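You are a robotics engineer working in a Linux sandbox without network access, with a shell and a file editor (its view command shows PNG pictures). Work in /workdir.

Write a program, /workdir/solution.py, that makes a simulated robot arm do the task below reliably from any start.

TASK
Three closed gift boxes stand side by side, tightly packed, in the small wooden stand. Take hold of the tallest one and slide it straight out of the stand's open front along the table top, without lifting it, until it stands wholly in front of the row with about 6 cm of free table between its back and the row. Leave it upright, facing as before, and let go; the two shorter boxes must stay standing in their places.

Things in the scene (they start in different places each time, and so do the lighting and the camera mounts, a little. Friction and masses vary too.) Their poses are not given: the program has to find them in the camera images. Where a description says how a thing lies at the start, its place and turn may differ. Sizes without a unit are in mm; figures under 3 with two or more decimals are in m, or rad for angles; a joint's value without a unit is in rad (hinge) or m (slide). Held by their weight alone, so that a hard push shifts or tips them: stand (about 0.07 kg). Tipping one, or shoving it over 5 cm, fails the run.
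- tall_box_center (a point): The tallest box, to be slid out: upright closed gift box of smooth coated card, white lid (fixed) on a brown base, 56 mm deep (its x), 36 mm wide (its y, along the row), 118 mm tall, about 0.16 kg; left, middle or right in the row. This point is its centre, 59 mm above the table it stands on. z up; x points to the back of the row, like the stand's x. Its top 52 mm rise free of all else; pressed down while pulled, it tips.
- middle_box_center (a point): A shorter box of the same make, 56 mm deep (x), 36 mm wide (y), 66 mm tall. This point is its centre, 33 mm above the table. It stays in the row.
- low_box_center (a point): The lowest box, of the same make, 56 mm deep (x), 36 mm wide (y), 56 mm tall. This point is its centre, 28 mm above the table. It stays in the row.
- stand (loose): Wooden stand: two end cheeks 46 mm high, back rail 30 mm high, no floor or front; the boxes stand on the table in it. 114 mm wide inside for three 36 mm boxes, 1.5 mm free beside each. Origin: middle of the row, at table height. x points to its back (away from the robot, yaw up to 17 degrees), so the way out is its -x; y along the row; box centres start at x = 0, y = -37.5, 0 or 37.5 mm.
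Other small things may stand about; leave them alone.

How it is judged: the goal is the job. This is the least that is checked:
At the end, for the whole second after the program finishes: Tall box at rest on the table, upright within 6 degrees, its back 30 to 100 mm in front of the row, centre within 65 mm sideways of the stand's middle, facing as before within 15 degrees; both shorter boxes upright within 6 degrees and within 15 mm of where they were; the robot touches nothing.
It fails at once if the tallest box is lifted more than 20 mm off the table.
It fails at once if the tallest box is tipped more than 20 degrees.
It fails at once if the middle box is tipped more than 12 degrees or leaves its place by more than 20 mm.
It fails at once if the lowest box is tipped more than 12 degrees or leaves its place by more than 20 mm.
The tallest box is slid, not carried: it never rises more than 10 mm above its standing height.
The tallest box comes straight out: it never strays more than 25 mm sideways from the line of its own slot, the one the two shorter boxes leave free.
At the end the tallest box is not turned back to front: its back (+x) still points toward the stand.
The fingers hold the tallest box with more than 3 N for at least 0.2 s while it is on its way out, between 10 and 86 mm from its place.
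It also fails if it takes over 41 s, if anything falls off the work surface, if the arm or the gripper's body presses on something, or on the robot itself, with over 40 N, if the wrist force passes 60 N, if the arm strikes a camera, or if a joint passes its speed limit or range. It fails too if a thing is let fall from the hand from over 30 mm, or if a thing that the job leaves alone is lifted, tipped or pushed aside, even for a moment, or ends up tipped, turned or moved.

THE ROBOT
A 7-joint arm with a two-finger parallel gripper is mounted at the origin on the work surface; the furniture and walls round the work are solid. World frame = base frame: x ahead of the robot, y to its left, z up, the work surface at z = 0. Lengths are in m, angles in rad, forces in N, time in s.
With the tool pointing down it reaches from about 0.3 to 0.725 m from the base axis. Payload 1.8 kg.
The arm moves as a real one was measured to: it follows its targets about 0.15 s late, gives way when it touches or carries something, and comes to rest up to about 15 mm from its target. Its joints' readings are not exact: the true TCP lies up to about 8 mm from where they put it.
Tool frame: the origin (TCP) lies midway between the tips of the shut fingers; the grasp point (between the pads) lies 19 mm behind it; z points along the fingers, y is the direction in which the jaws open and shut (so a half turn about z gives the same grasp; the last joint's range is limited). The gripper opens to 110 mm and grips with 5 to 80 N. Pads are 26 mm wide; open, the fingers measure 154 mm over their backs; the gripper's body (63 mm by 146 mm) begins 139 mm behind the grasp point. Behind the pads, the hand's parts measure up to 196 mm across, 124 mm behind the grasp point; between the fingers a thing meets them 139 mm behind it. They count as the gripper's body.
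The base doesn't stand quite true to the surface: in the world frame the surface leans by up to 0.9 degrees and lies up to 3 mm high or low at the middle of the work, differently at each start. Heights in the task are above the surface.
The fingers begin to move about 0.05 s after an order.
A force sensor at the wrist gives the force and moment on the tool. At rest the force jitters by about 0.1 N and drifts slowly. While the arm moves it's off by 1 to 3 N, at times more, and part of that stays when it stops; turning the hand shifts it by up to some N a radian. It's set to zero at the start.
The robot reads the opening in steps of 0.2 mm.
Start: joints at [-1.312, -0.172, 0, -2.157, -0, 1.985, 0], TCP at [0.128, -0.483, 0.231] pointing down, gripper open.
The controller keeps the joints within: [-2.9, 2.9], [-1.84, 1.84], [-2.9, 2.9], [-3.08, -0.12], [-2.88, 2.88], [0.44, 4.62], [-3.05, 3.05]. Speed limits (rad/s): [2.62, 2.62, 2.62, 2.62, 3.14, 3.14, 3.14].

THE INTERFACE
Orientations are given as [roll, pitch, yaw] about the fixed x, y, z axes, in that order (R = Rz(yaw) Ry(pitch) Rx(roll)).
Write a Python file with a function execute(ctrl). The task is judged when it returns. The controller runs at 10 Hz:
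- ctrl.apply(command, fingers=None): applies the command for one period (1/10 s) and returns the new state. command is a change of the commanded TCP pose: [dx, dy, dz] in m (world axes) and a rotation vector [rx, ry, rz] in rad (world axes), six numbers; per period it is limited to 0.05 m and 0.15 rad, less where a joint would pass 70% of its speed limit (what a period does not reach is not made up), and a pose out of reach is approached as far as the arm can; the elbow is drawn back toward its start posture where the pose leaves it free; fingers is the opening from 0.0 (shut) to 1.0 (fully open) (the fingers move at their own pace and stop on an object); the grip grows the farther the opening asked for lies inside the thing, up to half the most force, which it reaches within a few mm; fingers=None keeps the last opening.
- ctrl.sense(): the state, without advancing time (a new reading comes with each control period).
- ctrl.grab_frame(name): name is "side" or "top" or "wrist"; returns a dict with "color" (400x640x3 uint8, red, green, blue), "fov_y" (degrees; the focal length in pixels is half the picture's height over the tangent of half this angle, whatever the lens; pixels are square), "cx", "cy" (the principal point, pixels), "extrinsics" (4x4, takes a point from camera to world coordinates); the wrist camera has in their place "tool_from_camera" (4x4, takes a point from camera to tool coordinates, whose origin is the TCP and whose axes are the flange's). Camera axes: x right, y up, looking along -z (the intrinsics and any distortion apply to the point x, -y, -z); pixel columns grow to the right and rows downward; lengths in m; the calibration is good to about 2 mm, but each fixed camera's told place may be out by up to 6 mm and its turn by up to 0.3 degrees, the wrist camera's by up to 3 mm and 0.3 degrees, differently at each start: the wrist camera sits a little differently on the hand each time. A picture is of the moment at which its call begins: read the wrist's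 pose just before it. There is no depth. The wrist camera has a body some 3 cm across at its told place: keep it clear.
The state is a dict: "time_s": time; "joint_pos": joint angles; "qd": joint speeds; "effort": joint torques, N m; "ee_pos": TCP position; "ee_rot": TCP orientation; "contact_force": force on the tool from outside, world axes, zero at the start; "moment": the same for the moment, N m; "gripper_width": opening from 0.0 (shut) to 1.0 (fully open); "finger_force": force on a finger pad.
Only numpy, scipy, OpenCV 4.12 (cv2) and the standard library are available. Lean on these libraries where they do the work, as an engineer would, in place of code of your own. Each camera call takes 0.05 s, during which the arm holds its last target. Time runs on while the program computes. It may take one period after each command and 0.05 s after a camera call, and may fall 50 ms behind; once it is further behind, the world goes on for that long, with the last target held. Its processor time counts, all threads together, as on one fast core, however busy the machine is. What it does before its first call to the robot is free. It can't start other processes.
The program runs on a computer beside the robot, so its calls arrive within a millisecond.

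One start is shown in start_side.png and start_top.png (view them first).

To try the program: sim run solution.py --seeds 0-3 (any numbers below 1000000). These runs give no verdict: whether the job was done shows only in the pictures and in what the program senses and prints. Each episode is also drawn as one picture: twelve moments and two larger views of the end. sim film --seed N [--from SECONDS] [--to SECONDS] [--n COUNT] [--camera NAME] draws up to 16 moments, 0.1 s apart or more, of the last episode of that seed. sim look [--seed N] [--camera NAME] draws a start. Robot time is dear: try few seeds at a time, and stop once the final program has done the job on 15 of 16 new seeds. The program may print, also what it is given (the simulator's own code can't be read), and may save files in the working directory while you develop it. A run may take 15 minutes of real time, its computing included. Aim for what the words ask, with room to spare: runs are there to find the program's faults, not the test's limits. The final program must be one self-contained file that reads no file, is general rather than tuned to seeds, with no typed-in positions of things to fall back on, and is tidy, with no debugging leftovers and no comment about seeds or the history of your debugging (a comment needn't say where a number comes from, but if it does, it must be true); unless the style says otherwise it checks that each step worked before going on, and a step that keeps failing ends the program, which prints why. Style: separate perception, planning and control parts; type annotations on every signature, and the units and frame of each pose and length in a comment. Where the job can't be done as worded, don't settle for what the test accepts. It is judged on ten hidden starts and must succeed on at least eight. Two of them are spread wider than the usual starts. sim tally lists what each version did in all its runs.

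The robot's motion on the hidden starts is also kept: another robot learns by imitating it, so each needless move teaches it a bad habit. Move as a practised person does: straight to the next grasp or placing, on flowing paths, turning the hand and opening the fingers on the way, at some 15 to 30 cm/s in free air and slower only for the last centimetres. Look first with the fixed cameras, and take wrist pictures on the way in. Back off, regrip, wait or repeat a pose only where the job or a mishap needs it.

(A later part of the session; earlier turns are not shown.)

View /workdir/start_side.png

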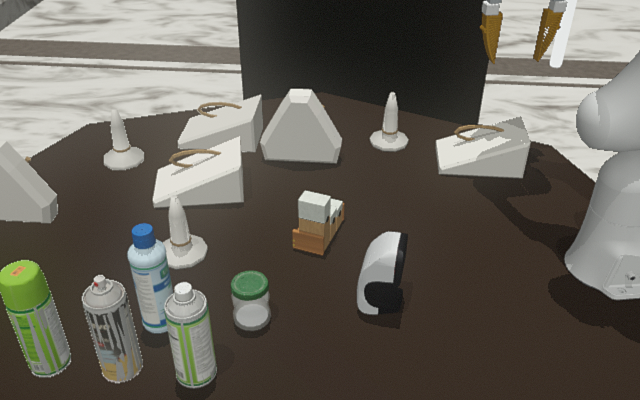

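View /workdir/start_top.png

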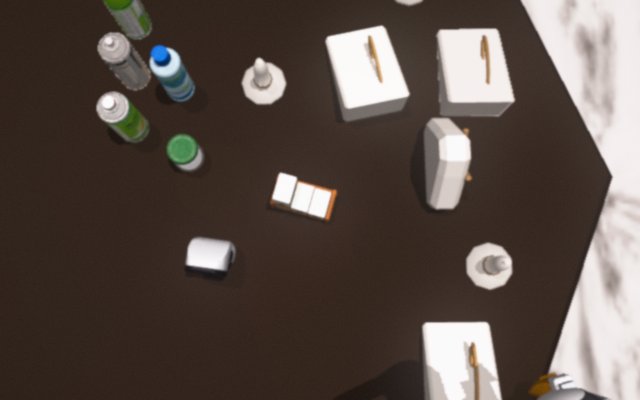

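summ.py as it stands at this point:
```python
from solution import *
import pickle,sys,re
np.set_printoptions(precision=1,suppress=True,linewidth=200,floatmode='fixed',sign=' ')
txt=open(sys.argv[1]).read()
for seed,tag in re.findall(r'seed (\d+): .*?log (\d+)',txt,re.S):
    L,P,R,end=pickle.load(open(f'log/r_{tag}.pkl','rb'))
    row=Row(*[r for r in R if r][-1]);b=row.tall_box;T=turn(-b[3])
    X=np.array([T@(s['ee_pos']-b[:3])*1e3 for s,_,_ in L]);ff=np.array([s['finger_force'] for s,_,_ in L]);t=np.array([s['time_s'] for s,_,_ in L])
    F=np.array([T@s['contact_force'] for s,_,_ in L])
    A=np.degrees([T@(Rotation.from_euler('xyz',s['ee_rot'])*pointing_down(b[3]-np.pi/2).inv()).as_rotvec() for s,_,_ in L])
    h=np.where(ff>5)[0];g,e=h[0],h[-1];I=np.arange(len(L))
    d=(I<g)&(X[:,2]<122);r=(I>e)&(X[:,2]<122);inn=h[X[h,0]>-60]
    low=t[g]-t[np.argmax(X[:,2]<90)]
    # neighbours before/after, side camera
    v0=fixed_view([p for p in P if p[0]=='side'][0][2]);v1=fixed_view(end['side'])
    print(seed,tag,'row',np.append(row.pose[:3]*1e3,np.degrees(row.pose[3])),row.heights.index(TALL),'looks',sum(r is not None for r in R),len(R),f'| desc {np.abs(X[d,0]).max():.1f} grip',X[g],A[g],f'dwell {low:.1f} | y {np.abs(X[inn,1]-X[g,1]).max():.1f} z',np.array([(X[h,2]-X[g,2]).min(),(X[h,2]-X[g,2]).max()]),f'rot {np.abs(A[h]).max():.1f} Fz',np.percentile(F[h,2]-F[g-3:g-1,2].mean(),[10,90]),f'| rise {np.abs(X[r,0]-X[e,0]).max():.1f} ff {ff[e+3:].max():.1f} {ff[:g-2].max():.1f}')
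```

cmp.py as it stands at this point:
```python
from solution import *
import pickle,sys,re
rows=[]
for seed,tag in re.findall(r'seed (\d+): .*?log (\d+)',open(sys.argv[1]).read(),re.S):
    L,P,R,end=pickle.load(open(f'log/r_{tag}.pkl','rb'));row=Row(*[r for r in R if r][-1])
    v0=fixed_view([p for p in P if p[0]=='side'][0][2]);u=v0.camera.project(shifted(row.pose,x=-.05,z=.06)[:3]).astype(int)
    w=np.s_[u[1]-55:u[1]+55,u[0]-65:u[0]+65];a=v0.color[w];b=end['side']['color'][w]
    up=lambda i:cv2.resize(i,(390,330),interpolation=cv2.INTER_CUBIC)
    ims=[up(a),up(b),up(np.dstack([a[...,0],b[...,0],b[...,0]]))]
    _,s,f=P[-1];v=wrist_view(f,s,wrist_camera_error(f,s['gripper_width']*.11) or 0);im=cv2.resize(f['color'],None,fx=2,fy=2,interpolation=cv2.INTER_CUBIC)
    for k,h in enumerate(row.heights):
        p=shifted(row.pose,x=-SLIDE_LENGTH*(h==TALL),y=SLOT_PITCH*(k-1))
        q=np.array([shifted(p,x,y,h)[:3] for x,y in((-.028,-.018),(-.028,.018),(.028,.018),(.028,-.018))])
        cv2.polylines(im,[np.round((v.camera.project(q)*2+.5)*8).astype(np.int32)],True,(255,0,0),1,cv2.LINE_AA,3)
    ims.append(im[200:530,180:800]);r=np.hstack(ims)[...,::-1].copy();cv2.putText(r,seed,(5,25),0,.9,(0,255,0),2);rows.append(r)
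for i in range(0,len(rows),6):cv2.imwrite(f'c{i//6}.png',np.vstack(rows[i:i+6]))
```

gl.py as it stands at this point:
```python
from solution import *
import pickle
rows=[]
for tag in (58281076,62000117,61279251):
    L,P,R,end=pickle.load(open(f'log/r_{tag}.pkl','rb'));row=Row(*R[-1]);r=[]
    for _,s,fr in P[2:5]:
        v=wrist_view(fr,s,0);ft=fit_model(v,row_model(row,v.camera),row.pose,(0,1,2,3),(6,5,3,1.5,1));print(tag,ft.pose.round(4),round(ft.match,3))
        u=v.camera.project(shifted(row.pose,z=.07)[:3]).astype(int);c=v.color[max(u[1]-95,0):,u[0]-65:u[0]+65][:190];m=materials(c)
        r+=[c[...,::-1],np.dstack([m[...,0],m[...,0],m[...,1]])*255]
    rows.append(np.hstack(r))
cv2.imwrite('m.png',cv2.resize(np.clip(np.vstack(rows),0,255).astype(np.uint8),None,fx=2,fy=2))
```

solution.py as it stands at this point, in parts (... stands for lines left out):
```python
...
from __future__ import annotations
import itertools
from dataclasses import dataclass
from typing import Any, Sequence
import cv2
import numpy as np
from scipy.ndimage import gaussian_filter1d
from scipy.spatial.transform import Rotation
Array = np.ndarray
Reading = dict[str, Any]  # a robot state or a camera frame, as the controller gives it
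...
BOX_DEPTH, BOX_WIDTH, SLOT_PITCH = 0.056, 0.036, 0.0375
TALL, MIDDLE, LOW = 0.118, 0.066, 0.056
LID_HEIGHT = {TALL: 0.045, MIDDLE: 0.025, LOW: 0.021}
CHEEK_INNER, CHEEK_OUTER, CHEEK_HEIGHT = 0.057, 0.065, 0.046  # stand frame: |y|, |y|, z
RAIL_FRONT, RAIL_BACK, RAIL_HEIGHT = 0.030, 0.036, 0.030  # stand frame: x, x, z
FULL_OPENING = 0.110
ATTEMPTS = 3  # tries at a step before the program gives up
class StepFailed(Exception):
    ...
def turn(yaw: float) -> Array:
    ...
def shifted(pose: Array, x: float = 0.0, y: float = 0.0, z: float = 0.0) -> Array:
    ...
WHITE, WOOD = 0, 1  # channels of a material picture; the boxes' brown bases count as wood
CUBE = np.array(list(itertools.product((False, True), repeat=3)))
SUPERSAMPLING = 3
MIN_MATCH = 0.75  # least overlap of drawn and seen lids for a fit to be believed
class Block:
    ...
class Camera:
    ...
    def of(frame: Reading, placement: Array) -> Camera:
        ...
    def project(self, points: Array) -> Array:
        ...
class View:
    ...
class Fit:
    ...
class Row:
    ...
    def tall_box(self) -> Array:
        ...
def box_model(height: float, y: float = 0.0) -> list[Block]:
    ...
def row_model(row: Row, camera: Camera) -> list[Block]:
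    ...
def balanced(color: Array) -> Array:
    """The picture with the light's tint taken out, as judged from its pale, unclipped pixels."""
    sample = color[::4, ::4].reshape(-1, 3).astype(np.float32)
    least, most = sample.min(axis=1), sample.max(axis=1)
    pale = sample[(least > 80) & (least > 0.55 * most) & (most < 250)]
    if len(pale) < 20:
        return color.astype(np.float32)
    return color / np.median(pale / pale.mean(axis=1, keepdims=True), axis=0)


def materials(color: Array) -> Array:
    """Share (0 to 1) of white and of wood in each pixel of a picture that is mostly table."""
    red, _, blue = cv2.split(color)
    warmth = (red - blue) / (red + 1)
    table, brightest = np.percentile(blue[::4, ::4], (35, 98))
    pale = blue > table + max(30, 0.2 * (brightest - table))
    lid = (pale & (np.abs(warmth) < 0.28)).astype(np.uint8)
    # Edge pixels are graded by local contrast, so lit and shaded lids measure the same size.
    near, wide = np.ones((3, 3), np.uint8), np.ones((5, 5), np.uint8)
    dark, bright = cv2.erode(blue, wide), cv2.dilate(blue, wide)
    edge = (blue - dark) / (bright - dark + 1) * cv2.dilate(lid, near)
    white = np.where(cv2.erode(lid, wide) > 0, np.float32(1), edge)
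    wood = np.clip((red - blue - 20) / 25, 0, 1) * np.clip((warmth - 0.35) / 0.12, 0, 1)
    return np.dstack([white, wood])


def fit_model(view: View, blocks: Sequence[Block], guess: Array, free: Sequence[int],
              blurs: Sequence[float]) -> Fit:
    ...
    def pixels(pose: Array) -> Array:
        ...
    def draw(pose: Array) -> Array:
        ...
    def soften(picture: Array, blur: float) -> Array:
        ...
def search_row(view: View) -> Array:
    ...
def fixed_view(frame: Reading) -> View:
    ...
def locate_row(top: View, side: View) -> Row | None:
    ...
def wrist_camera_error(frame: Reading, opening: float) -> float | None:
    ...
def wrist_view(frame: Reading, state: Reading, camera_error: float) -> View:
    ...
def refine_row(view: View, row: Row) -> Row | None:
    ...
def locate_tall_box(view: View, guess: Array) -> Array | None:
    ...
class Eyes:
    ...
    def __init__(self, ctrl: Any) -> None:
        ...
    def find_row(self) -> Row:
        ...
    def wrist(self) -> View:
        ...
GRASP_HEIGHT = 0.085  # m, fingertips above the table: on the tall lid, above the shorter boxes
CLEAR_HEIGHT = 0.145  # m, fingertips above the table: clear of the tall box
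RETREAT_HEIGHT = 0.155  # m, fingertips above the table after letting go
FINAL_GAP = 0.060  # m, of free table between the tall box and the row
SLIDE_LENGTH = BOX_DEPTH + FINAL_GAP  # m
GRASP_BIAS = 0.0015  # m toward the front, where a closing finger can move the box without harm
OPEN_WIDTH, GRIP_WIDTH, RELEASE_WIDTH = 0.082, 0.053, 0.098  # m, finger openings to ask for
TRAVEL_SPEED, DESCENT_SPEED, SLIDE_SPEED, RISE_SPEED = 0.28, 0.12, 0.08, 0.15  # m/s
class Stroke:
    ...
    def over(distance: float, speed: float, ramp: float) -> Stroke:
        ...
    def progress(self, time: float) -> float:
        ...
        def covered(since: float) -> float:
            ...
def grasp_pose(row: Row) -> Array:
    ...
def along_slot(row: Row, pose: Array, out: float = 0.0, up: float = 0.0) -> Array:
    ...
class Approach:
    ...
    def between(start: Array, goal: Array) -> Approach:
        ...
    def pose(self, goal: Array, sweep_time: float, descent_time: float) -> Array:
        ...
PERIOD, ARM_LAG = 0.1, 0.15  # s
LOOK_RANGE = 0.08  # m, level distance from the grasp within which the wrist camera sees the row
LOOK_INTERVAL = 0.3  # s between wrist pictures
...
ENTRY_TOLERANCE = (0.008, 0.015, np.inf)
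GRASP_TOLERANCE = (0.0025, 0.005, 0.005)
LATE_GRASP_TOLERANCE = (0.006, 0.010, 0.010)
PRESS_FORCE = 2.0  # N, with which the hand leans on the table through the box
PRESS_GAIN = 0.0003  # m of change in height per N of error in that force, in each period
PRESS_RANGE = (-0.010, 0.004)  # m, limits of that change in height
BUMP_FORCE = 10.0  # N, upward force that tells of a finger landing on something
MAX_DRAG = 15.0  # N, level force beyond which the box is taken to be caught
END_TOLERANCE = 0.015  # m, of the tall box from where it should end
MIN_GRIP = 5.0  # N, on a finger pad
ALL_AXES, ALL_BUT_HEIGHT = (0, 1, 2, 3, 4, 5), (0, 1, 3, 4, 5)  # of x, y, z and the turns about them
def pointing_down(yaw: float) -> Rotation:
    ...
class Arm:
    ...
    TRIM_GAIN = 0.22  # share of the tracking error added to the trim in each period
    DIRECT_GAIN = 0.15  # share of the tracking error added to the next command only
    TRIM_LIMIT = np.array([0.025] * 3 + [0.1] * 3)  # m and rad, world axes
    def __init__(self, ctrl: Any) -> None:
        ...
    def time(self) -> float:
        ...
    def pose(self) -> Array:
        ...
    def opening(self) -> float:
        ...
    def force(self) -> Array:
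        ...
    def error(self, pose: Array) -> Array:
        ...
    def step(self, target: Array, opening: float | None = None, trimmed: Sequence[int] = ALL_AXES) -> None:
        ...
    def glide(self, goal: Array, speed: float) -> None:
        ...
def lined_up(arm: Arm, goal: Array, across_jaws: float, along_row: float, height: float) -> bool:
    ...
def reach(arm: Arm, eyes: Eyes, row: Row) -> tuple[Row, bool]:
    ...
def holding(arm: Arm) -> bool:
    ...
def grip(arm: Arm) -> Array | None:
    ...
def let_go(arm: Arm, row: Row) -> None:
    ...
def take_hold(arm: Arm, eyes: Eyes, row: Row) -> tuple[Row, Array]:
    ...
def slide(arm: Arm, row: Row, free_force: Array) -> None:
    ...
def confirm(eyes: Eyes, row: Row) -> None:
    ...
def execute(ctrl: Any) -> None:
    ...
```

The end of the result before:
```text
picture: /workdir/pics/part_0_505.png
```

```bash
cd /workdir; sim run solution.py --seeds 508-515 | tee f2.txt | grep -v -e printed -e drawn; sim tally; python3 - <<'E'
import re,cv2,numpy as np
T=[]
for s,p in re.findall(r'seed (\d+) drawn, picture: (\S+)',open('f1.txt').read()+open('f2.txt').read()):
    i=cv2.imread(p);a=cv2.resize(i[70:190,80:220],(210,180));b=cv2.resize(i[520:640,980:1120],(210,180))
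    t=np.hstack([np.vstack([a,b]),cv2.resize(i[740:1010,80:400],(280*1,236))[:236].repeat(1,0) if 0 else cv2.copyMakeBorder(cv2.resize(i[740:1040,80:380],(280,280)),40,40,0,0,0)])
    cv2.putText(t,s,(215,28),0,.9,(0,255,0),2);T.append(t)
cv2.imwrite('m.png',np.vstack([np.hstack(T[i:i+4]) for i in range(0,16,4)]))
E
```

View /workdir/m.png

```text
seed 508: ran (10.03 s, 0.13 s of it while the program computed)
  peaks (forces smoothed over 0.04 s; joint_speed as a share of its limit): {'wrist_N': 2.8, 'joint_speed': 0.28}
    Done: the tall box stands 63 mm in front of the row, 1 mm off the line of its slot, turned by 1 degrees.
seed 509: ran (10.06 s, 0.16 s of it while the program computed)
  peaks (forces smoothed over 0.04 s; joint_speed as a share of its limit): {'wrist_N': 3.17, 'joint_speed': 0.29}
    Done: the tall box stands 62 mm in front of the row, 0 mm off the line of its slot, turned by 0 degrees.
seed 510: ran (9.46 s, 0.16 s of it while the program computed)
  peaks (forces smoothed over 0.04 s; joint_speed as a share of its limit): {'wrist_N': 3.32, 'joint_speed': 0.25}
    Done: the tall box stands 62 mm in front of the row, 0 mm off the line of its slot, turned by 1 degrees.
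seed 511: ran (9.57 s, 0.17 s of it while the program computed)
  peaks (forces smoothed over 0.04 s; joint_speed as a share of its limit): {'wrist_N': 3.52, 'joint_speed': 0.23}
    Stopped: the tall box is not seen standing in front of the row.
seed 512: ran (9.92 s, 0.12 s of it while the program computed)
  peaks (forces smoothed over 0.04 s; joint_speed as a share of its limit): {'wrist_N': 2.44, 'joint_speed': 0.28}
    Done: the tall box stands 63 mm in front of the row, 0 mm off the line of its slot, turned by 0 degrees.
seed 513: ran (9.47 s, 0.12 s of it while the program computed)
  peaks (forces smoothed over 0.04 s; joint_speed as a share of its limit): {'wrist_N': 4.03, 'joint_speed': 0.26}
    Done: the tall box stands 63 mm in front of the row, 1 mm off the line of its slot, turned by 2 degrees.
seed 514: ran (9.46 s, 0.16 s of it while the program computed)
  peaks (forces smoothed over 0.04 s; joint_speed as a share of its limit): {'wrist_N': 3.47, 'joint_speed': 0.25}
    Done: the tall box stands 63 mm in front of the row, 0 mm off the line of its slot, turned by 1 degrees.
seed 515: ran (9.36 s, 0.16 s of it while the program computed)
  peaks (forces smoothed over 0.04 s; joint_speed as a share of its limit): {'wrist_N': 3.98, 'joint_speed': 0.2}
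    Done: the tall box stands 62 mm in front of the row, 0 mm off the line of its slot, turned by 0 degrees.
8 run
version 1, dump.py: 2 runs, on seeds 0-1; peak wrist force 0 N, highest fall 0 mm, largest shift of a thing to be left alone 0 mm
version 2, dump.py: 6 runs, on seeds 2-7; peak wrist force 0 N, highest fall 0 mm, largest shift of a thing to be left alone 0 mm
version 3, exp1.py: 3 runs, on seeds 2-4; peak wrist force 3 N, highest fall 0 mm, largest shift of a thing to be left alone 0 mm
version 4, dev.py: 2 runs, on seeds 2-3; peak wrist force 2 N, highest fall 0 mm, largest shift of a thing to be left alone 0 mm
version 5, dev.py: 2 runs, on seeds 2-3; peak wrist force 13 N, highest fall 0 mm, largest shift of a thing to be left alone 1 mm
version 6, dev.py: 4 runs, on seeds 2-5; peak wrist force 4 N, highest fall 0 mm, largest shift of a thing to be left alone 0 mm
version 7, dev.py: 4 runs, on seeds 106,111,132,135; peak wrist force 4 N, highest fall 0 mm, largest shift of a thing to be left alone 2 mm
version 8, dev.py: 4 runs, on seeds 2,106,111,135; peak wrist force 5 N, highest fall 0 mm, largest shift of a thing to be left alone 1 mm
version 9, solution.py as it stands: 16 runs, on seeds 500-515; peak wrist force 5 N, highest fall 0 mm, largest shift of a thing to be left alone 4 mm
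```

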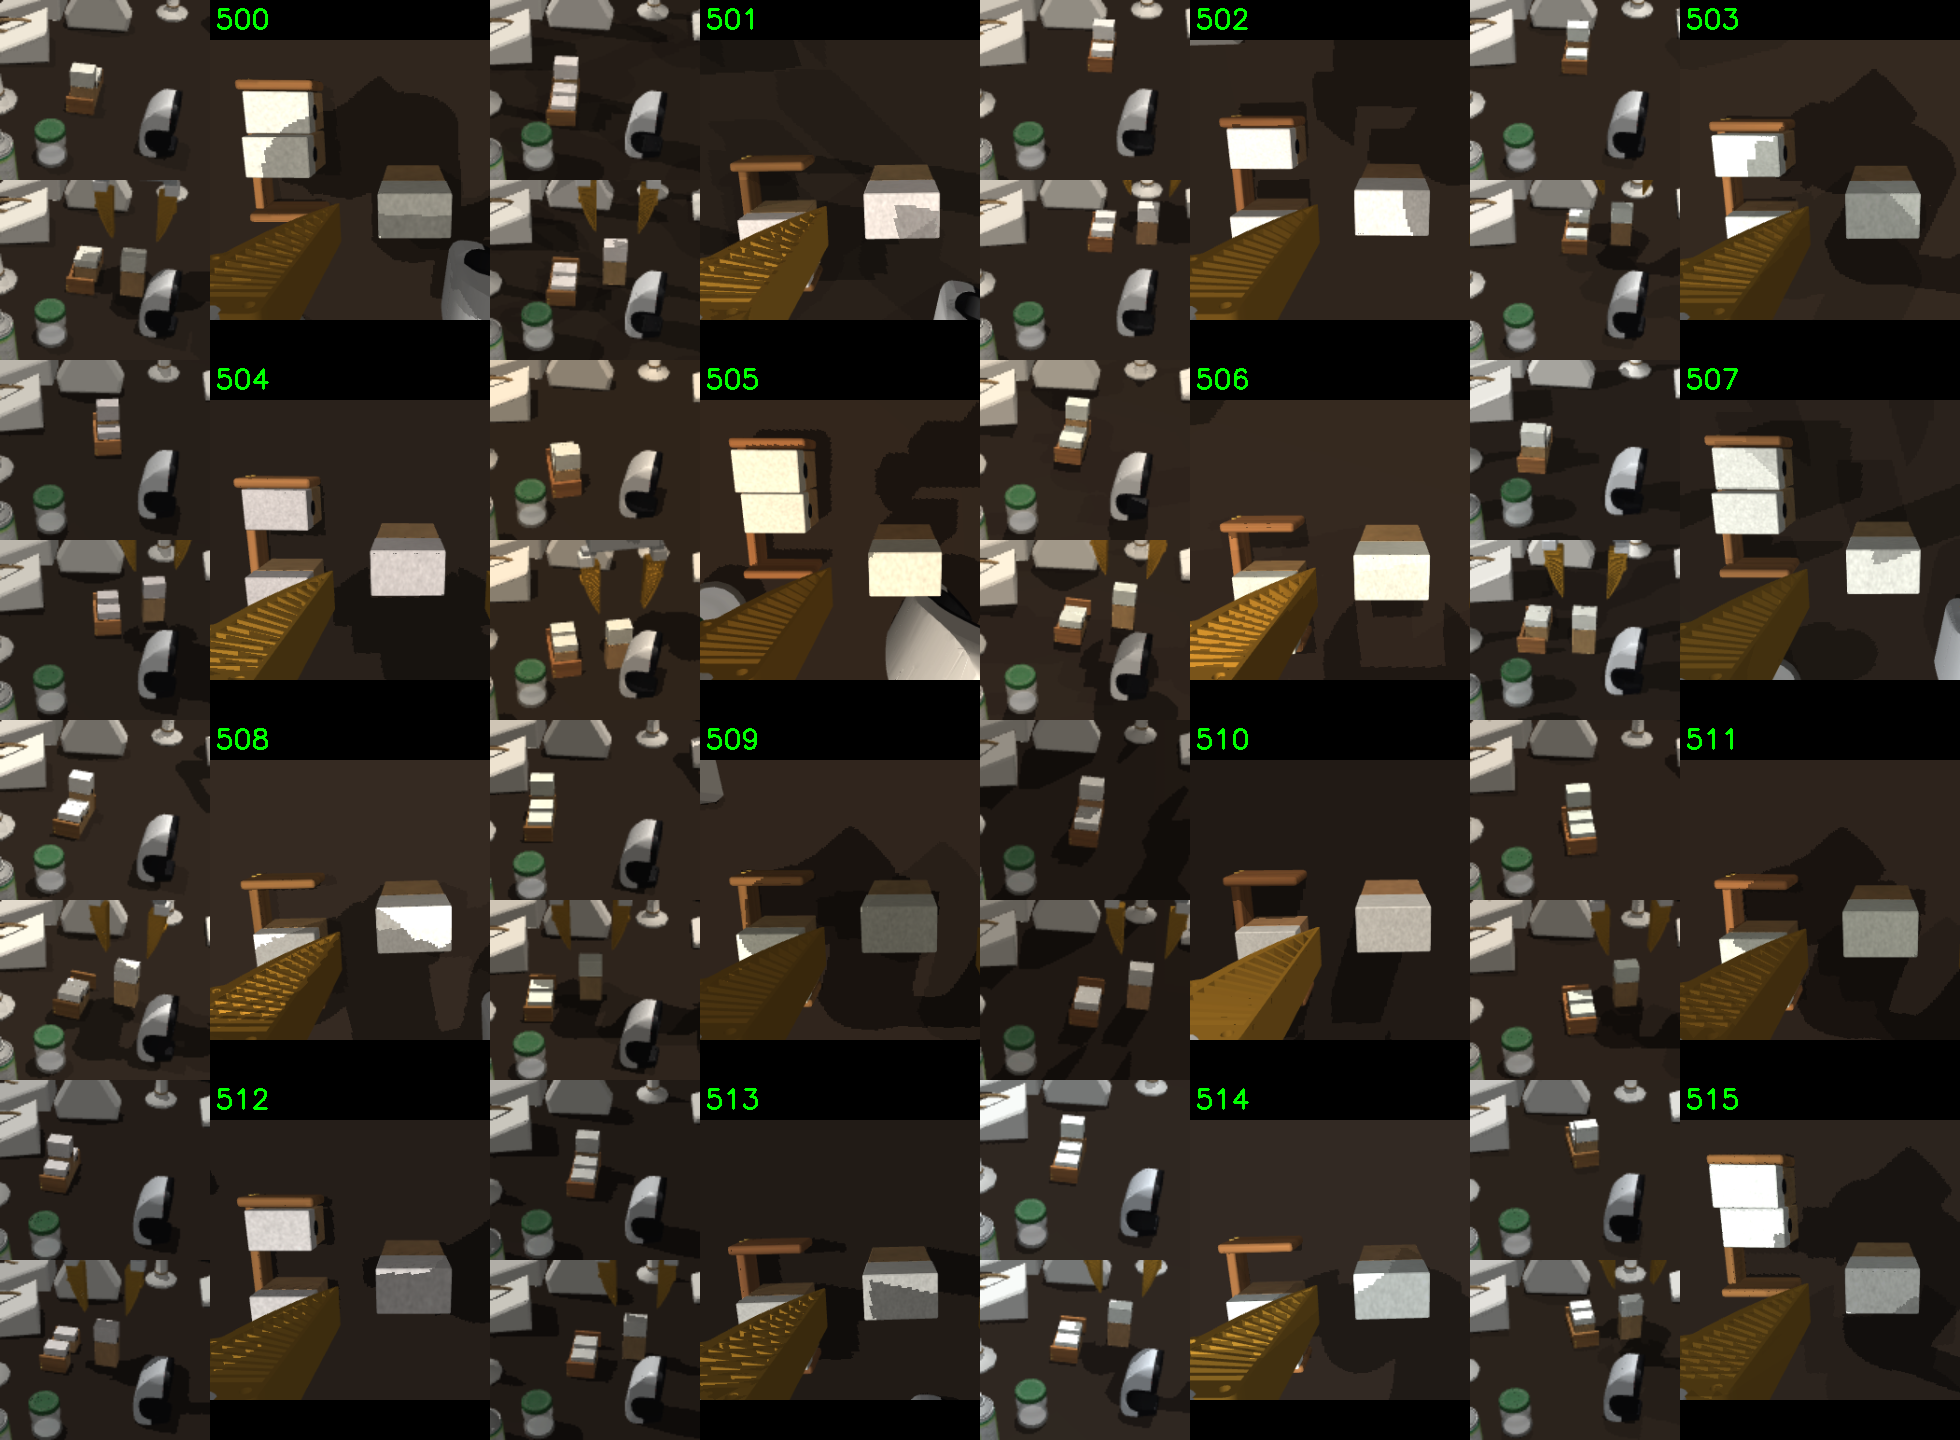

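```bash
cd /workdir; cat solution.py wrap.txt > dev.py; for s in 511 508; do sim run dev.py --seeds $s; done > o.txt; python3 summ.py o.txt; sim tally | tail -2; python3 cmp.py o.txt 2>/dev/null; cat > gl.py <<'E'
from solution import *
import pickle,re
rows=[]
for tag in re.findall(r'log (\d+)',open('o.txt').read()):
    L,P,R,end=pickle.load(open(f'log/r_{tag}.pkl','rb'));row=Row(*R[-1]);r=[]
    for k,(_,s,fr) in enumerate([P[2],P[3],P[-1]]):
        v=wrist_view(fr,s,0);p=row.pose if k<2 else along_slot(row,row.tall_box,SLIDE_LENGTH)
        ft=fit_model(v,row_model(row,v.camera) if k<2 else box_model(TALL),p,(0,1,2,3),(6,5,3,1.5,1));print(tag,ft.pose.round(4),round(ft.match,3),(v.color.mean((0,1))/fr['color'].mean((0,1))).round(2))
        u=v.camera.project(shifted(p,z=.07)[:3]).astype(int);c=v.color[max(u[1]-95,0):,u[0]-65:u[0]+65][:190];m=materials(c)
        w=v.camera.project(shifted(row.tall_box if k<2 else p,z=TALL)[:3]).astype(int);print('  lid',v.color[w[1],w[0]],fr['color'][w[1],w[0]])
        r+=[c[...,::-1],np.dstack([m[...,0],m[...,0],m[...,1]])*255]
    rows.append(np.hstack(r))
a=cv2.resize(np.clip(np.vstack(rows),0,255).astype(np.uint8),None,fx=2,fy=2);b=cv2.imread('c0.png')
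cv2.imwrite('m.png',np.vstack([cv2.copyMakeBorder(a,0,0,0,b.shape[1]-a.shape[1],0),b]))
E
python3 gl.py
```

View /workdir/m.png

```text
511 59347584 row [ 558.2   10.1    0.2   13.7] 0 looks 3 3 | desc 1.6 grip [-0.5 -3.2 84.5] [-0.7  0.2 -0.0] dwell 0.6 | y 2.2 z [-0.1  0.5] rot 1.1 Fz [ 0.8  3.0] | rise 10.7 ff 0.0 0.0
508 62011398 row [647.1 -25.3  -2.8 -12.7] 0 looks 3 3 | desc 1.9 grip [ 0.5 -0.3 84.2] [-0.2 -0.0 -0.8] dwell 1.0 | y 1.0 z [-1.8  0.0] rot 0.8 Fz [ 0.5  2.0] | rise 10.2 ff 0.0 0.0
version 9, solution.py as it stands: 16 runs, on seeds 500-515; peak wrist force 5 N, highest fall 0 mm, largest shift of a thing to be left alone 4 mm
version 10, dev.py: 2 runs, on seeds 508,511; peak wrist force 4 N, highest fall 0 mm, largest shift of a thing to be left alone 0 mm
59347584 [0.5583 0.0085 0.0009 0.2386] 0.928 [0.99 1.   1.02]
  lid [120.151505  91.65348   53.995308] [122  92  53]
59347584 [0.5592 0.0093 0.0007 0.2363] 0.949 [0.99 1.   1.02]
  lid [248.30768 251.30579 254.65549] [252 252 250]
59347584 [ 0.4466 -0.0182 -0.1482  0.4163] 0.001 [0.86 1.02 1.17]
  lid [218.57144 260.56076 297.957  ] [255 255 255]
62011398 [ 0.647  -0.0255 -0.0063 -0.2081] 0.934 [1.   0.99 1.01]
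  lid [161.59839 154.74194 149.29546] [162 156 148]
62011398 [ 0.6458 -0.0256 -0.0031 -0.2214] 0.953 [1.   0.99 1.01]
  lid [142.      140.82207 134.14163] [142 142 133]
62011398 [ 0.5206 -0.0372 -0.0011 -0.1914] 0.959 [1.   0.99 1.01]
  lid [253.81119 253.29002 257.79016] [255 255 255]
```

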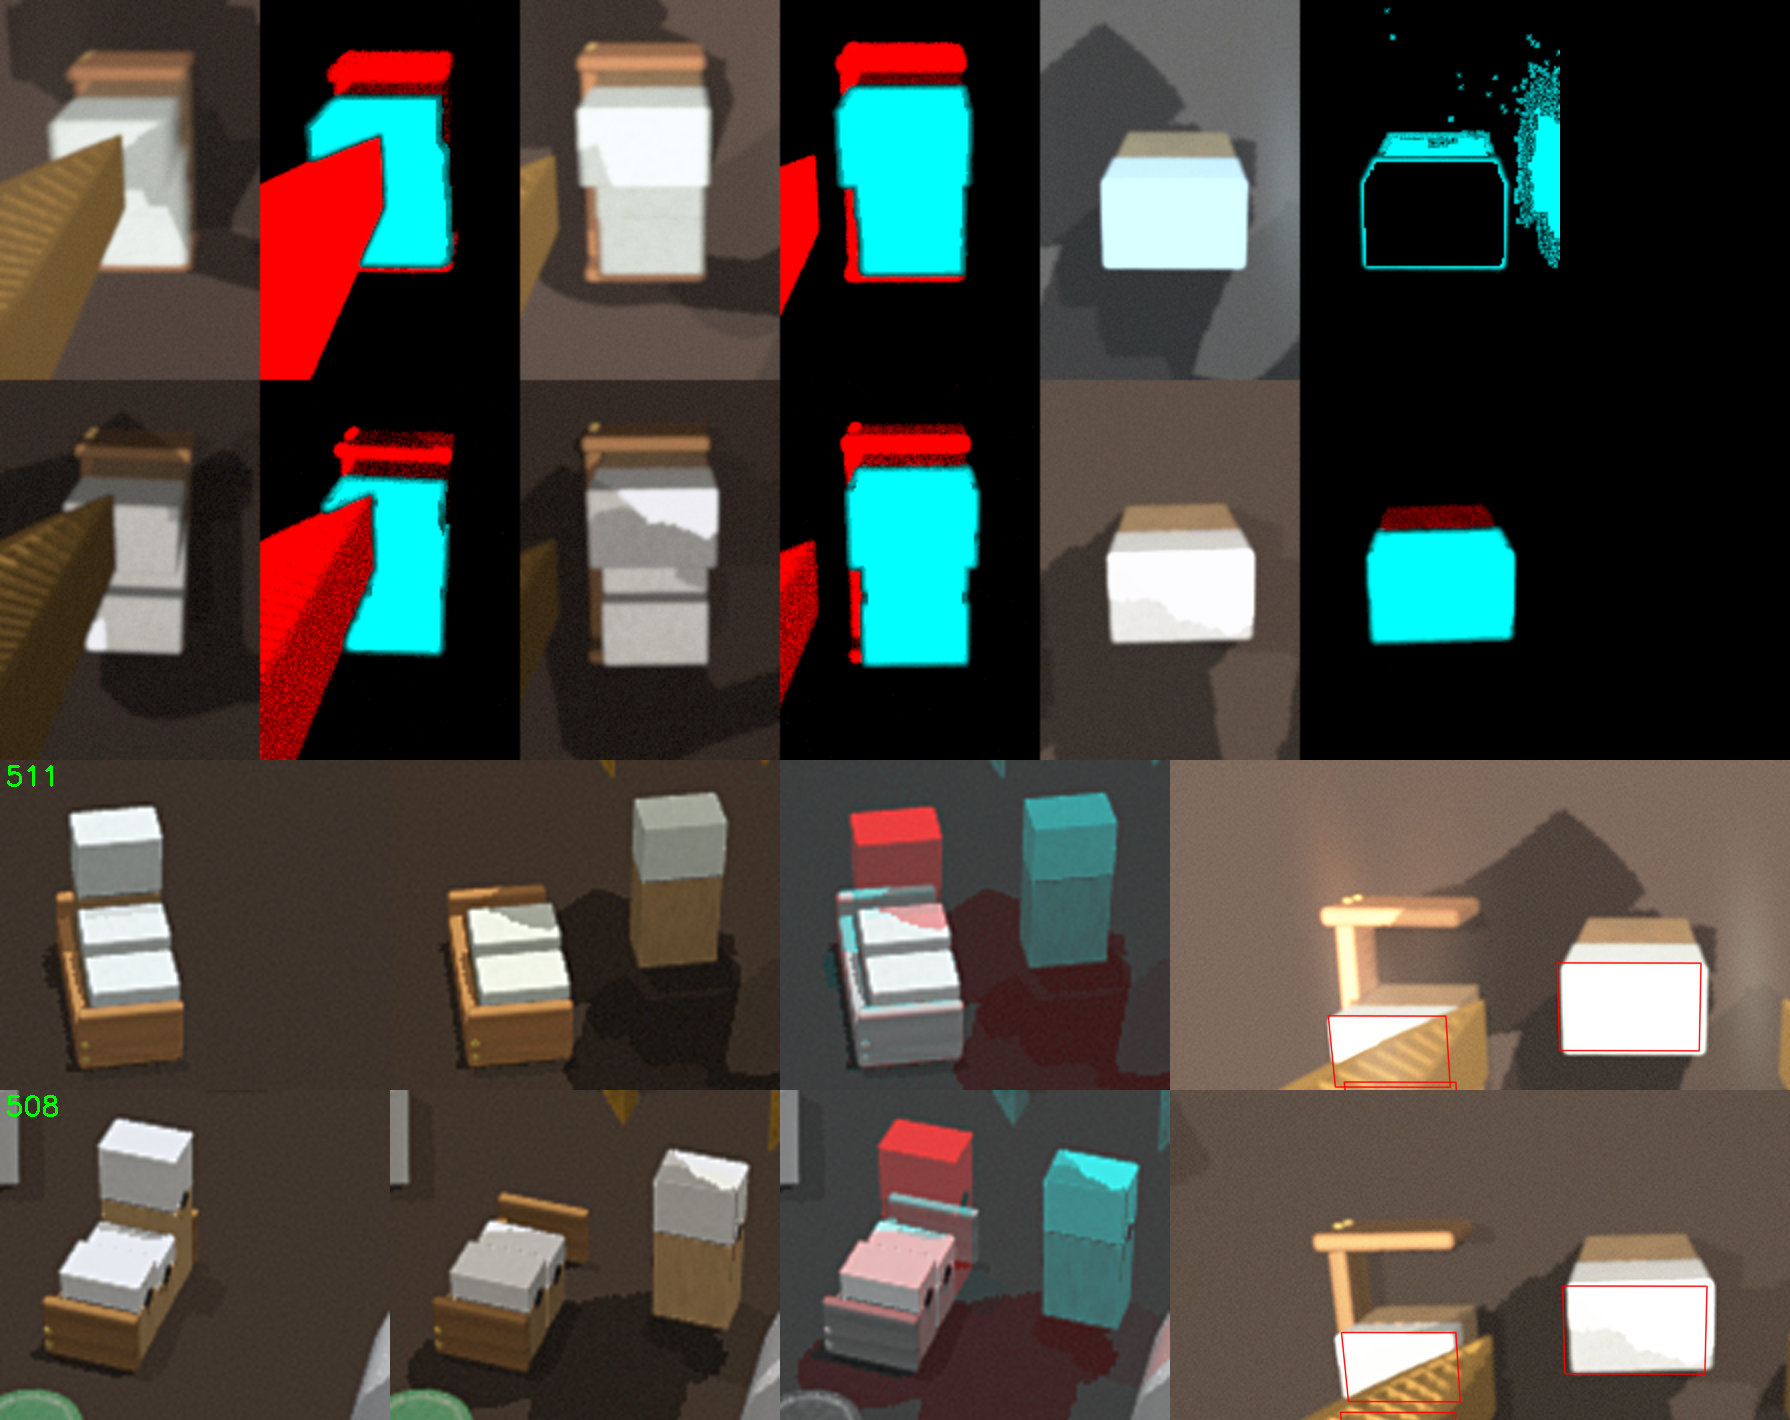

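```bash
cd /workdir; python3 - <<'E'
s=open('solution.py').read()
def rep(a,b):
    global s
    assert a in s,a
    s=s.replace(a,b)
rep('''    pale = sample[(least > 80) & (least > 0.55 * most) & (most < 250)]
''','''    bright = least > max(80, 2 * np.percentile(least, 35))  # well above the table, at any exposure
    pale = sample[bright & (least > 0.55 * most) & (most < 250)]
''')
rep('(np.abs(warmth) < 0.28)','(warmth < 0.28)')
open('solution.py','w').write(s)
E
cat > st2.py <<'E'
from solution import *
import pickle,glob
G=lambda f,g:dict(f,color=np.clip(f['color']*np.array(g),0,255).astype(np.uint8))
logs=[pickle.load(open(n,'rb')) for n in sorted(glob.glob('log/r_*'))]
for g in([1]*3,[.6]*3,[1.5]*3,[2]*3,[1.12,1,.8],[.88,1,1.12]):
    a=[];e=[];d=[];ok=0
    for L,P,R,end in logs:
        row=Row(*R[-1]);r=locate_row(fixed_view(G(P[0][2],g)),fixed_view(G(P[1][2],g)))
        ok+=r is not None and np.linalg.norm((r.tall_box-row.tall_box)[:2])<.02
        for _,s,fr in P[2:-1]:
            v=wrist_view(G(fr,g),s,wrist_camera_error(fr,s['gripper_width']*.11) or 0);ft=fit_model(v,row_model(r or row,v.camera),(r or row).pose,(0,1,2,3),(6,5,3,1.5,1));a.append(ft.match)
        d.append(np.linalg.norm((ft.pose-row.pose)[:3]))
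        _,s,fr=P[-1];e.append(fit_model(wrist_view(G(fr,g),s,0),box_model(TALL),along_slot(row,row.tall_box,SLIDE_LENGTH),(0,1,3),(6,3,1.5,1)).match)
    print(g,ok,len(logs),'approach',np.sort(a)[:3].round(2),'end',np.sort(e)[:3].round(2),'dev mm',round(max(d)*1e3,1))
E
python3 st2.py; python3 st.py | head -1
```

```text
[1, 1, 1] 10 10 approach [0.88 0.91 0.92] end [0.91 0.92 0.94] dev mm 1.9
[0.6, 0.6, 0.6] 10 10 approach [0.86 0.9  0.9 ] end [0.87 0.91 0.94] dev mm 1.8
[1.5, 1.5, 1.5] 10 10 approach [0.89 0.9  0.9 ] end [0.87 0.92 0.93] dev mm 8.0
[2, 2, 2] 10 10 approach [0.82 0.84 0.85] end [0.77 0.78 0.79] dev mm 21.1
[1.12, 1, 0.8] 10 10 approach [0.88 0.91 0.92] end [0.9  0.92 0.94] dev mm 1.9
[0.88, 1, 1.12] 10 10 approach [0.89 0.91 0.92] end [0.91 0.92 0.94] dev mm 1.9
[ 0.482 -0.216  0.    -0.34   0.88 ] [0.648 0.117 0.    0.276 0.93 ]
```

```bash
cd /workdir; for w in 0.2 0.14; do echo $w; sed -i -E "s/\(warmth < 0\.[0-9]+\)/(warmth < $w)/" solution.py; python3 st2.py; python3 st.py | head -1; done
```

```text
0.2
[1, 1, 1] 10 10 approach [0.88 0.92 0.92] end [0.91 0.92 0.94] dev mm 1.8
[0.6, 0.6, 0.6] 10 10 approach [0.86 0.9  0.9 ] end [0.87 0.91 0.94] dev mm 2.3
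[1.5, 1.5, 1.5] 10 10 approach [0.91 0.93 0.94] end [0.87 0.92 0.93] dev mm 6.4
[2, 2, 2] 10 10 approach [0.85 0.87 0.89] end [0.81 0.82 0.84] dev mm 17.5
[1.12, 1, 0.8] 10 10 approach [0.88 0.92 0.92] end [0.9  0.92 0.94] dev mm 1.8
[0.88, 1, 1.12] 10 10 approach [0.89 0.92 0.92] end [0.91 0.92 0.94] dev mm 2.0
[ 0.482 -0.216  0.    -0.341  0.876] [0.648 0.117 0.    0.274 0.932]
0.14
[1, 1, 1] 10 10 approach [0.88 0.9  0.91] end [0.9  0.92 0.94] dev mm 1.6
[0.6, 0.6, 0.6] 10 10 approach [0.86 0.88 0.89] end [0.87 0.91 0.94] dev mm 2.6
[1.5, 1.5, 1.5] 10 10 approach [0.94 0.94 0.94] end [0.92 0.93 0.94] dev mm 4.1
[2, 2, 2] 10 10 approach [0.85 0.9  0.9 ] end [0.87 0.88 0.92] dev mm 16.7
[1.12, 1, 0.8] 10 10 approach [0.88 0.92 0.92] end [0.9  0.92 0.94] dev mm 1.6
[0.88, 1, 1.12] 10 10 approach [0.89 0.92 0.93] end [0.91 0.92 0.94] dev mm 1.9
[ 0.482 -0.216  0.    -0.344  0.856] [0.648 0.117 0.    0.278 0.931]
```

```bash
cd /workdir; sed -i -E "s/\(warmth < 0\.[0-9]+\)/(warmth < 0.18)/" solution.py; sim run solution.py --seeds 511 | grep -e Done -e Stop; : > f1.txt; for r in 700-703 704-707 708-711 712-715; do sim run solution.py --seeds $r | tee -a f1.txt | grep -v -e printed -e drawn | sed 's/(forces.*limit)//'; sim tally | tail -1; done; python3 - <<'E'
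import re,cv2,numpy as np
T=[]
for s,p in re.findall(r'seed (\d+) drawn, picture: (\S+)',open('f1.txt').read()):
    i=cv2.imread(p);a=cv2.resize(i[70:190,80:220],(210,180));b=cv2.resize(i[520:640,980:1120],(210,180))
    t=np.hstack([np.vstack([a,b]),cv2.copyMakeBorder(cv2.resize(i[740:1040,80:380],(280,280)),40,40,0,0,0)])
    cv2.putText(t,s,(215,28),0,.9,(0,255,0),2);T.append(t)
cv2.imwrite('m.png',np.vstack([np.hstack(T[i:i+4]) for i in range(0,16,4)]))
E
```

View /workdir/m.png

```text
    Done: the tall box stands 62 mm in front of the row, 2 mm off the line of its slot, turned by 0 degrees.
seed 700: ran (10.06 s, 0.16 s of it while the program computed)
  peaks : {'wrist_N': 2.53, 'joint_speed': 0.27}
    Done: the tall box stands 64 mm in front of the row, 1 mm off the line of its slot, turned by 0 degrees.
seed 701: ran (9.87 s, 0.17 s of it while the program computed)
  peaks : {'wrist_N': 2.68, 'joint_speed': 0.34}
    Done: the tall box stands 63 mm in front of the row, 1 mm off the line of its slot, turned by 1 degrees.
seed 702: ran (9.46 s, 0.16 s of it while the program computed)
  peaks : {'wrist_N': 3.71, 'joint_speed': 0.22}
    Done: the tall box stands 62 mm in front of the row, 1 mm off the line of its slot, turned by 0 degrees.
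seed 703: ran (9.77 s, 0.17 s of it while the program computed)
  peaks : {'wrist_N': 3.03, 'joint_speed': 0.26}
    Done: the tall box stands 63 mm in front of the row, 0 mm off the line of its slot, turned by 1 degrees.
4 run
version 11, solution.py as it stands: 5 runs, on seeds 511,700-703; peak wrist force 4 N, highest fall 0 mm, largest shift of a thing to be left alone 0 mm
seed 704: ran (10.01 s, 0.16 s of it while the program computed)
  peaks : {'wrist_N': 3.42, 'joint_speed': 0.27}
    Done: the tall box stands 62 mm in front of the row, 3 mm off the line of its slot, turned by 6 degrees.
seed 705: ran (9.16 s, 0.16 s of it while the program computed)
  peaks : {'wrist_N': 3.68, 'joint_speed': 0.27}
    Done: the tall box stands 63 mm in front of the row, 1 mm off the line of its slot, turned by 0 degrees.
seed 706: ran (9.19 s, 0.14 s of it while the program computed)
  peaks : {'wrist_N': 5.58, 'joint_speed': 0.25}
    Done: the tall box stands 62 mm in front of the row, 1 mm off the line of its slot, turned by 0 degrees.
seed 707: ran (9.27 s, 0.17 s of it while the program computed)
  peaks : {'wrist_N': 4.0, 'joint_speed': 0.28}
    Done: the tall box stands 62 mm in front of the row, 1 mm off the line of its slot, turned by 0 degrees.
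4 run
version 11, solution.py as it stands: 9 runs, on seeds 511,700-707; peak wrist force 6 N, highest fall 0 mm, largest shift of a thing to be left alone 3 mm
seed 708: ran (9.76 s, 0.16 s of it while the program computed)
  peaks : {'wrist_N': 2.78, 'joint_speed': 0.27}
    Done: the tall box stands 63 mm in front of the row, 1 mm off the line of its slot, turned by 2 degrees.
seed 709: ran (9.62 s, 0.17 s of it while the program computed)
  peaks : {'wrist_N': 4.88, 'joint_speed': 0.29}
    Done: the tall box stands 63 mm in front of the row, 0 mm off the line of its slot, turned by 0 degrees.
seed 710: ran (9.22 s, 0.17 s of it while the program computed)
  peaks : {'wrist_N': 4.93, 'joint_speed': 0.26}
    Done: the tall box stands 62 mm in front of the row, 0 mm off the line of its slot, turned by 1 degrees.
seed 711: ran (9.5 s, 0.15 s of it while the program computed)
  peaks : {'wrist_N': 3.36, 'joint_speed': 0.23}
    Done: the tall box stands 62 mm in front of the row, 3 mm off the line of its slot, turned by 0 degrees.
4 run
version 11, solution.py as it stands: 13 runs, on seeds 511,700-711; peak wrist force 6 N, highest fall 0 mm, largest shift of a thing to be left alone 3 mm
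seed 712: ran (9.47 s, 0.17 s of it while the program computed)
  peaks : {'wrist_N': 3.28, 'joint_speed': 0.23}
    Done: the tall box stands 63 mm in front of the row, 1 mm off the line of its slot, turned by 0 degrees.
seed 713: ran (9.78 s, 0.18 s of it while the program computed)
  peaks : {'wrist_N': 3.1, 'joint_speed': 0.28}
    Done: the tall box stands 63 mm in front of the row, 0 mm off the line of its slot, turned by 0 degrees.
seed 714: ran (9.61 s, 0.16 s of it while the program computed)
  peaks : {'wrist_N': 4.55, 'joint_speed': 0.24}
    Done: the tall box stands 62 mm in front of the row, 1 mm off the line of its slot, turned by 0 degrees.
seed 715: ran (9.25 s, 0.15 s of it while the program computed)
  peaks : {'wrist_N': 3.59, 'joint_speed': 0.26}
    Done: the tall box stands 63 mm in front of the row, 1 mm off the line of its slot, turned by 1 degrees.
4 run
version 11, solution.py as it stands: 17 runs, on seeds 511,700-715; peak wrist force 6 N, highest fall 0 mm, largest shift of a thing to be left alone 3 mm
```

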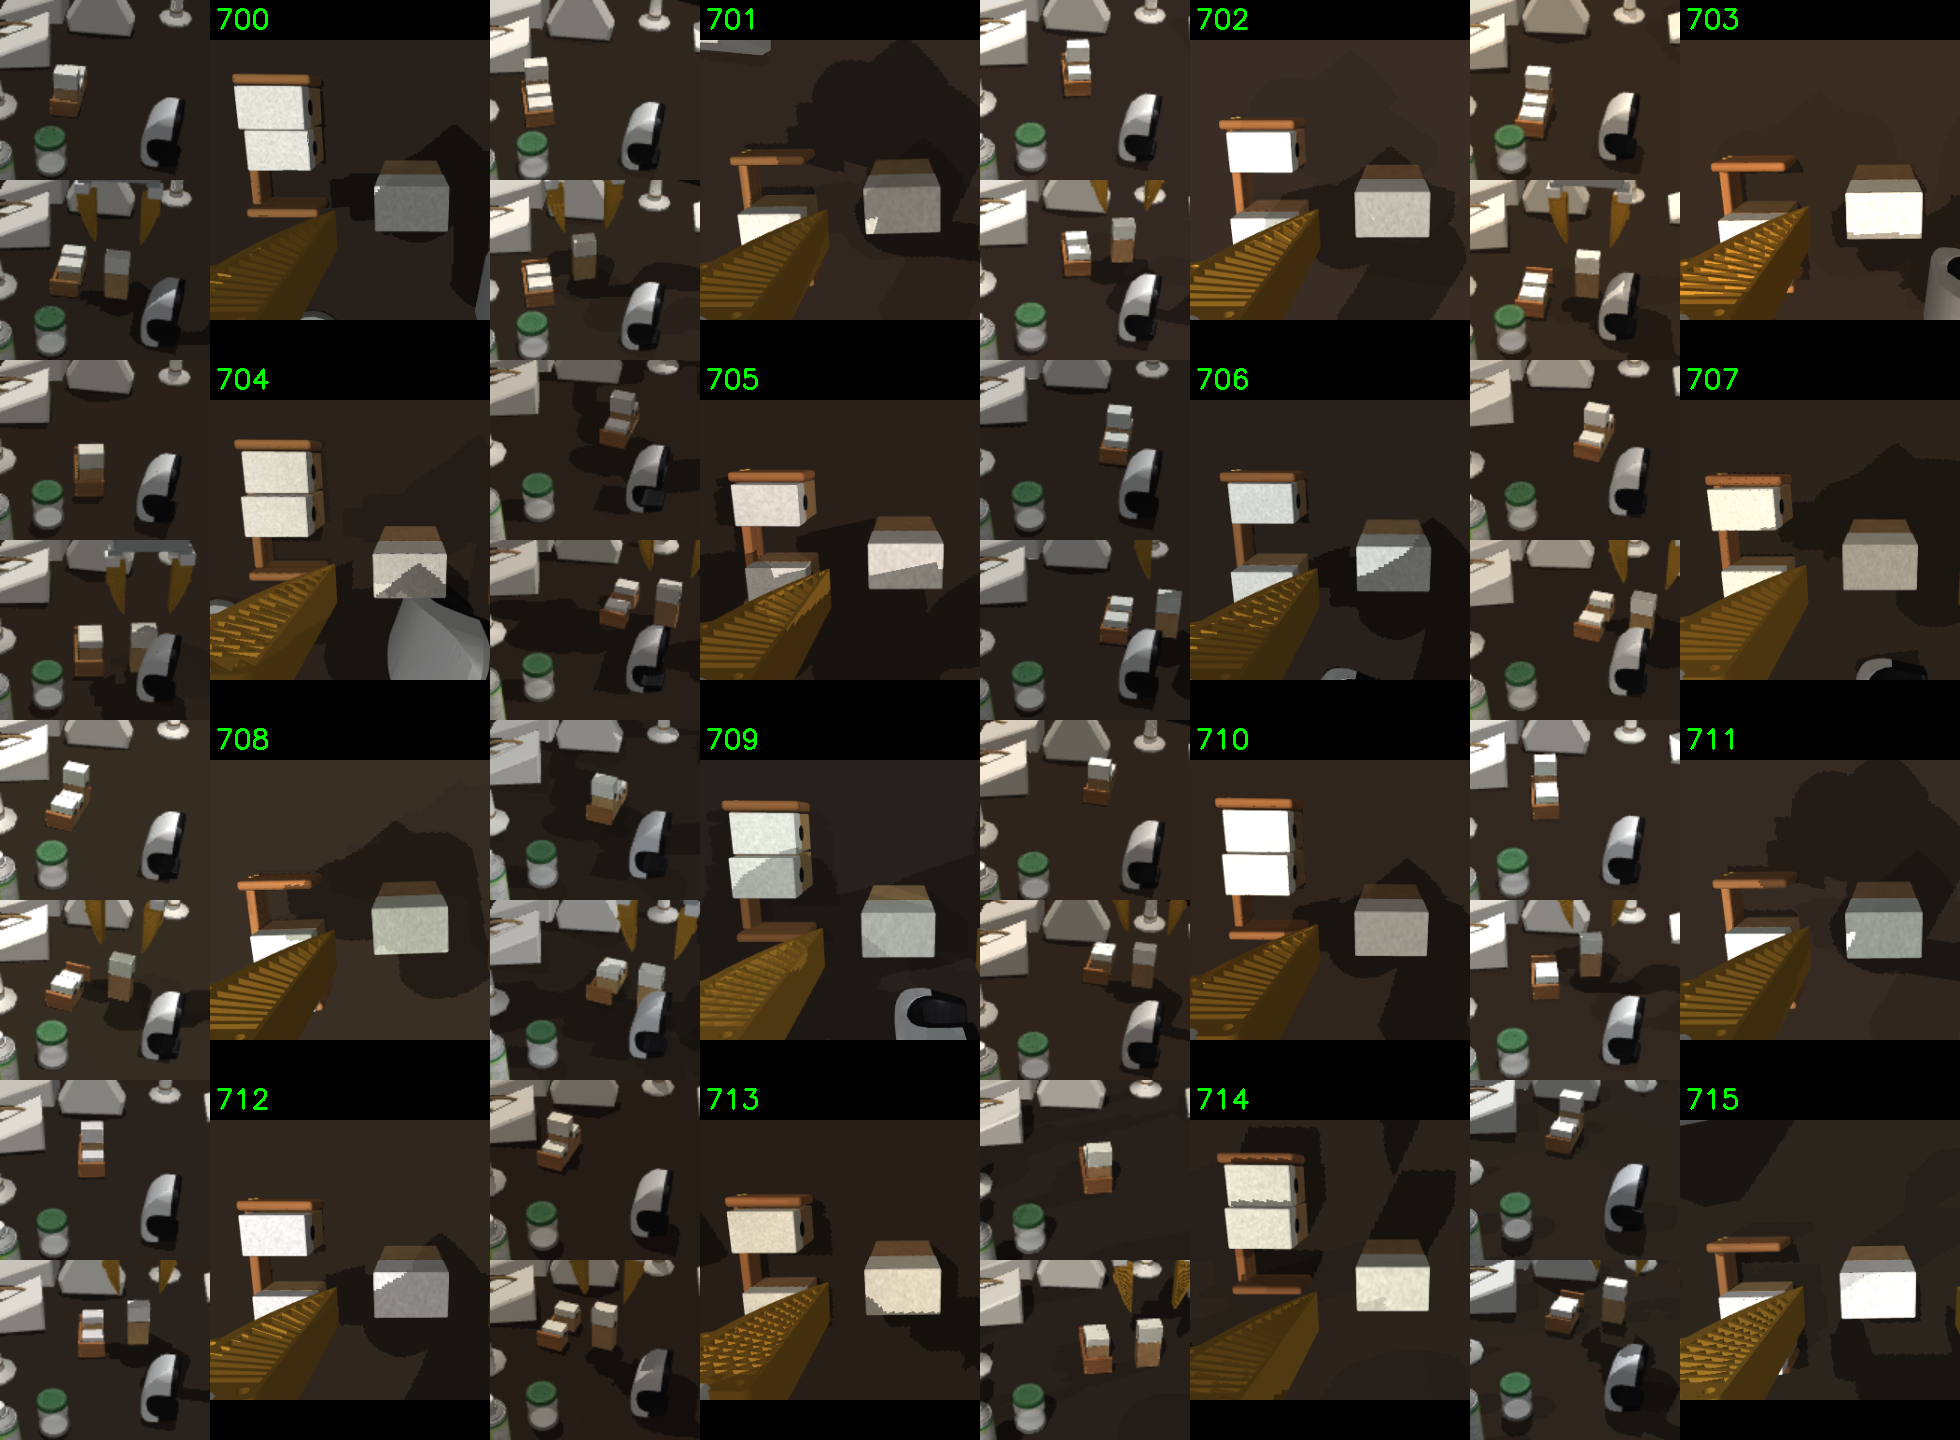

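```bash
cd /workdir; mkdir -p dev && mv $(ls | grep -v -x -e solution.py -e pics -e dev -e start_side.png -e start_top.png) dev/; ls; grep -n -i -E "seed|open\(|pickle|debug" solution.py; grep -n "^import\|^from" solution.py; sim tally | tail -1
```

```text
dev
pics
solution.py
start_side.png
start_top.png
13:from __future__ import annotations
15:import itertools
16:from dataclasses import dataclass
17:from typing import Any, Sequence
19:import cv2
20:import numpy as np
21:from scipy.ndimage import gaussian_filter1d
22:from scipy.spatial.transform import Rotation
version 11, solution.py as it stands: 17 runs, on seeds 511,700-715; peak wrist force 6 N, highest fall 0 mm, largest shift of a thing to be left alone 3 mm
```

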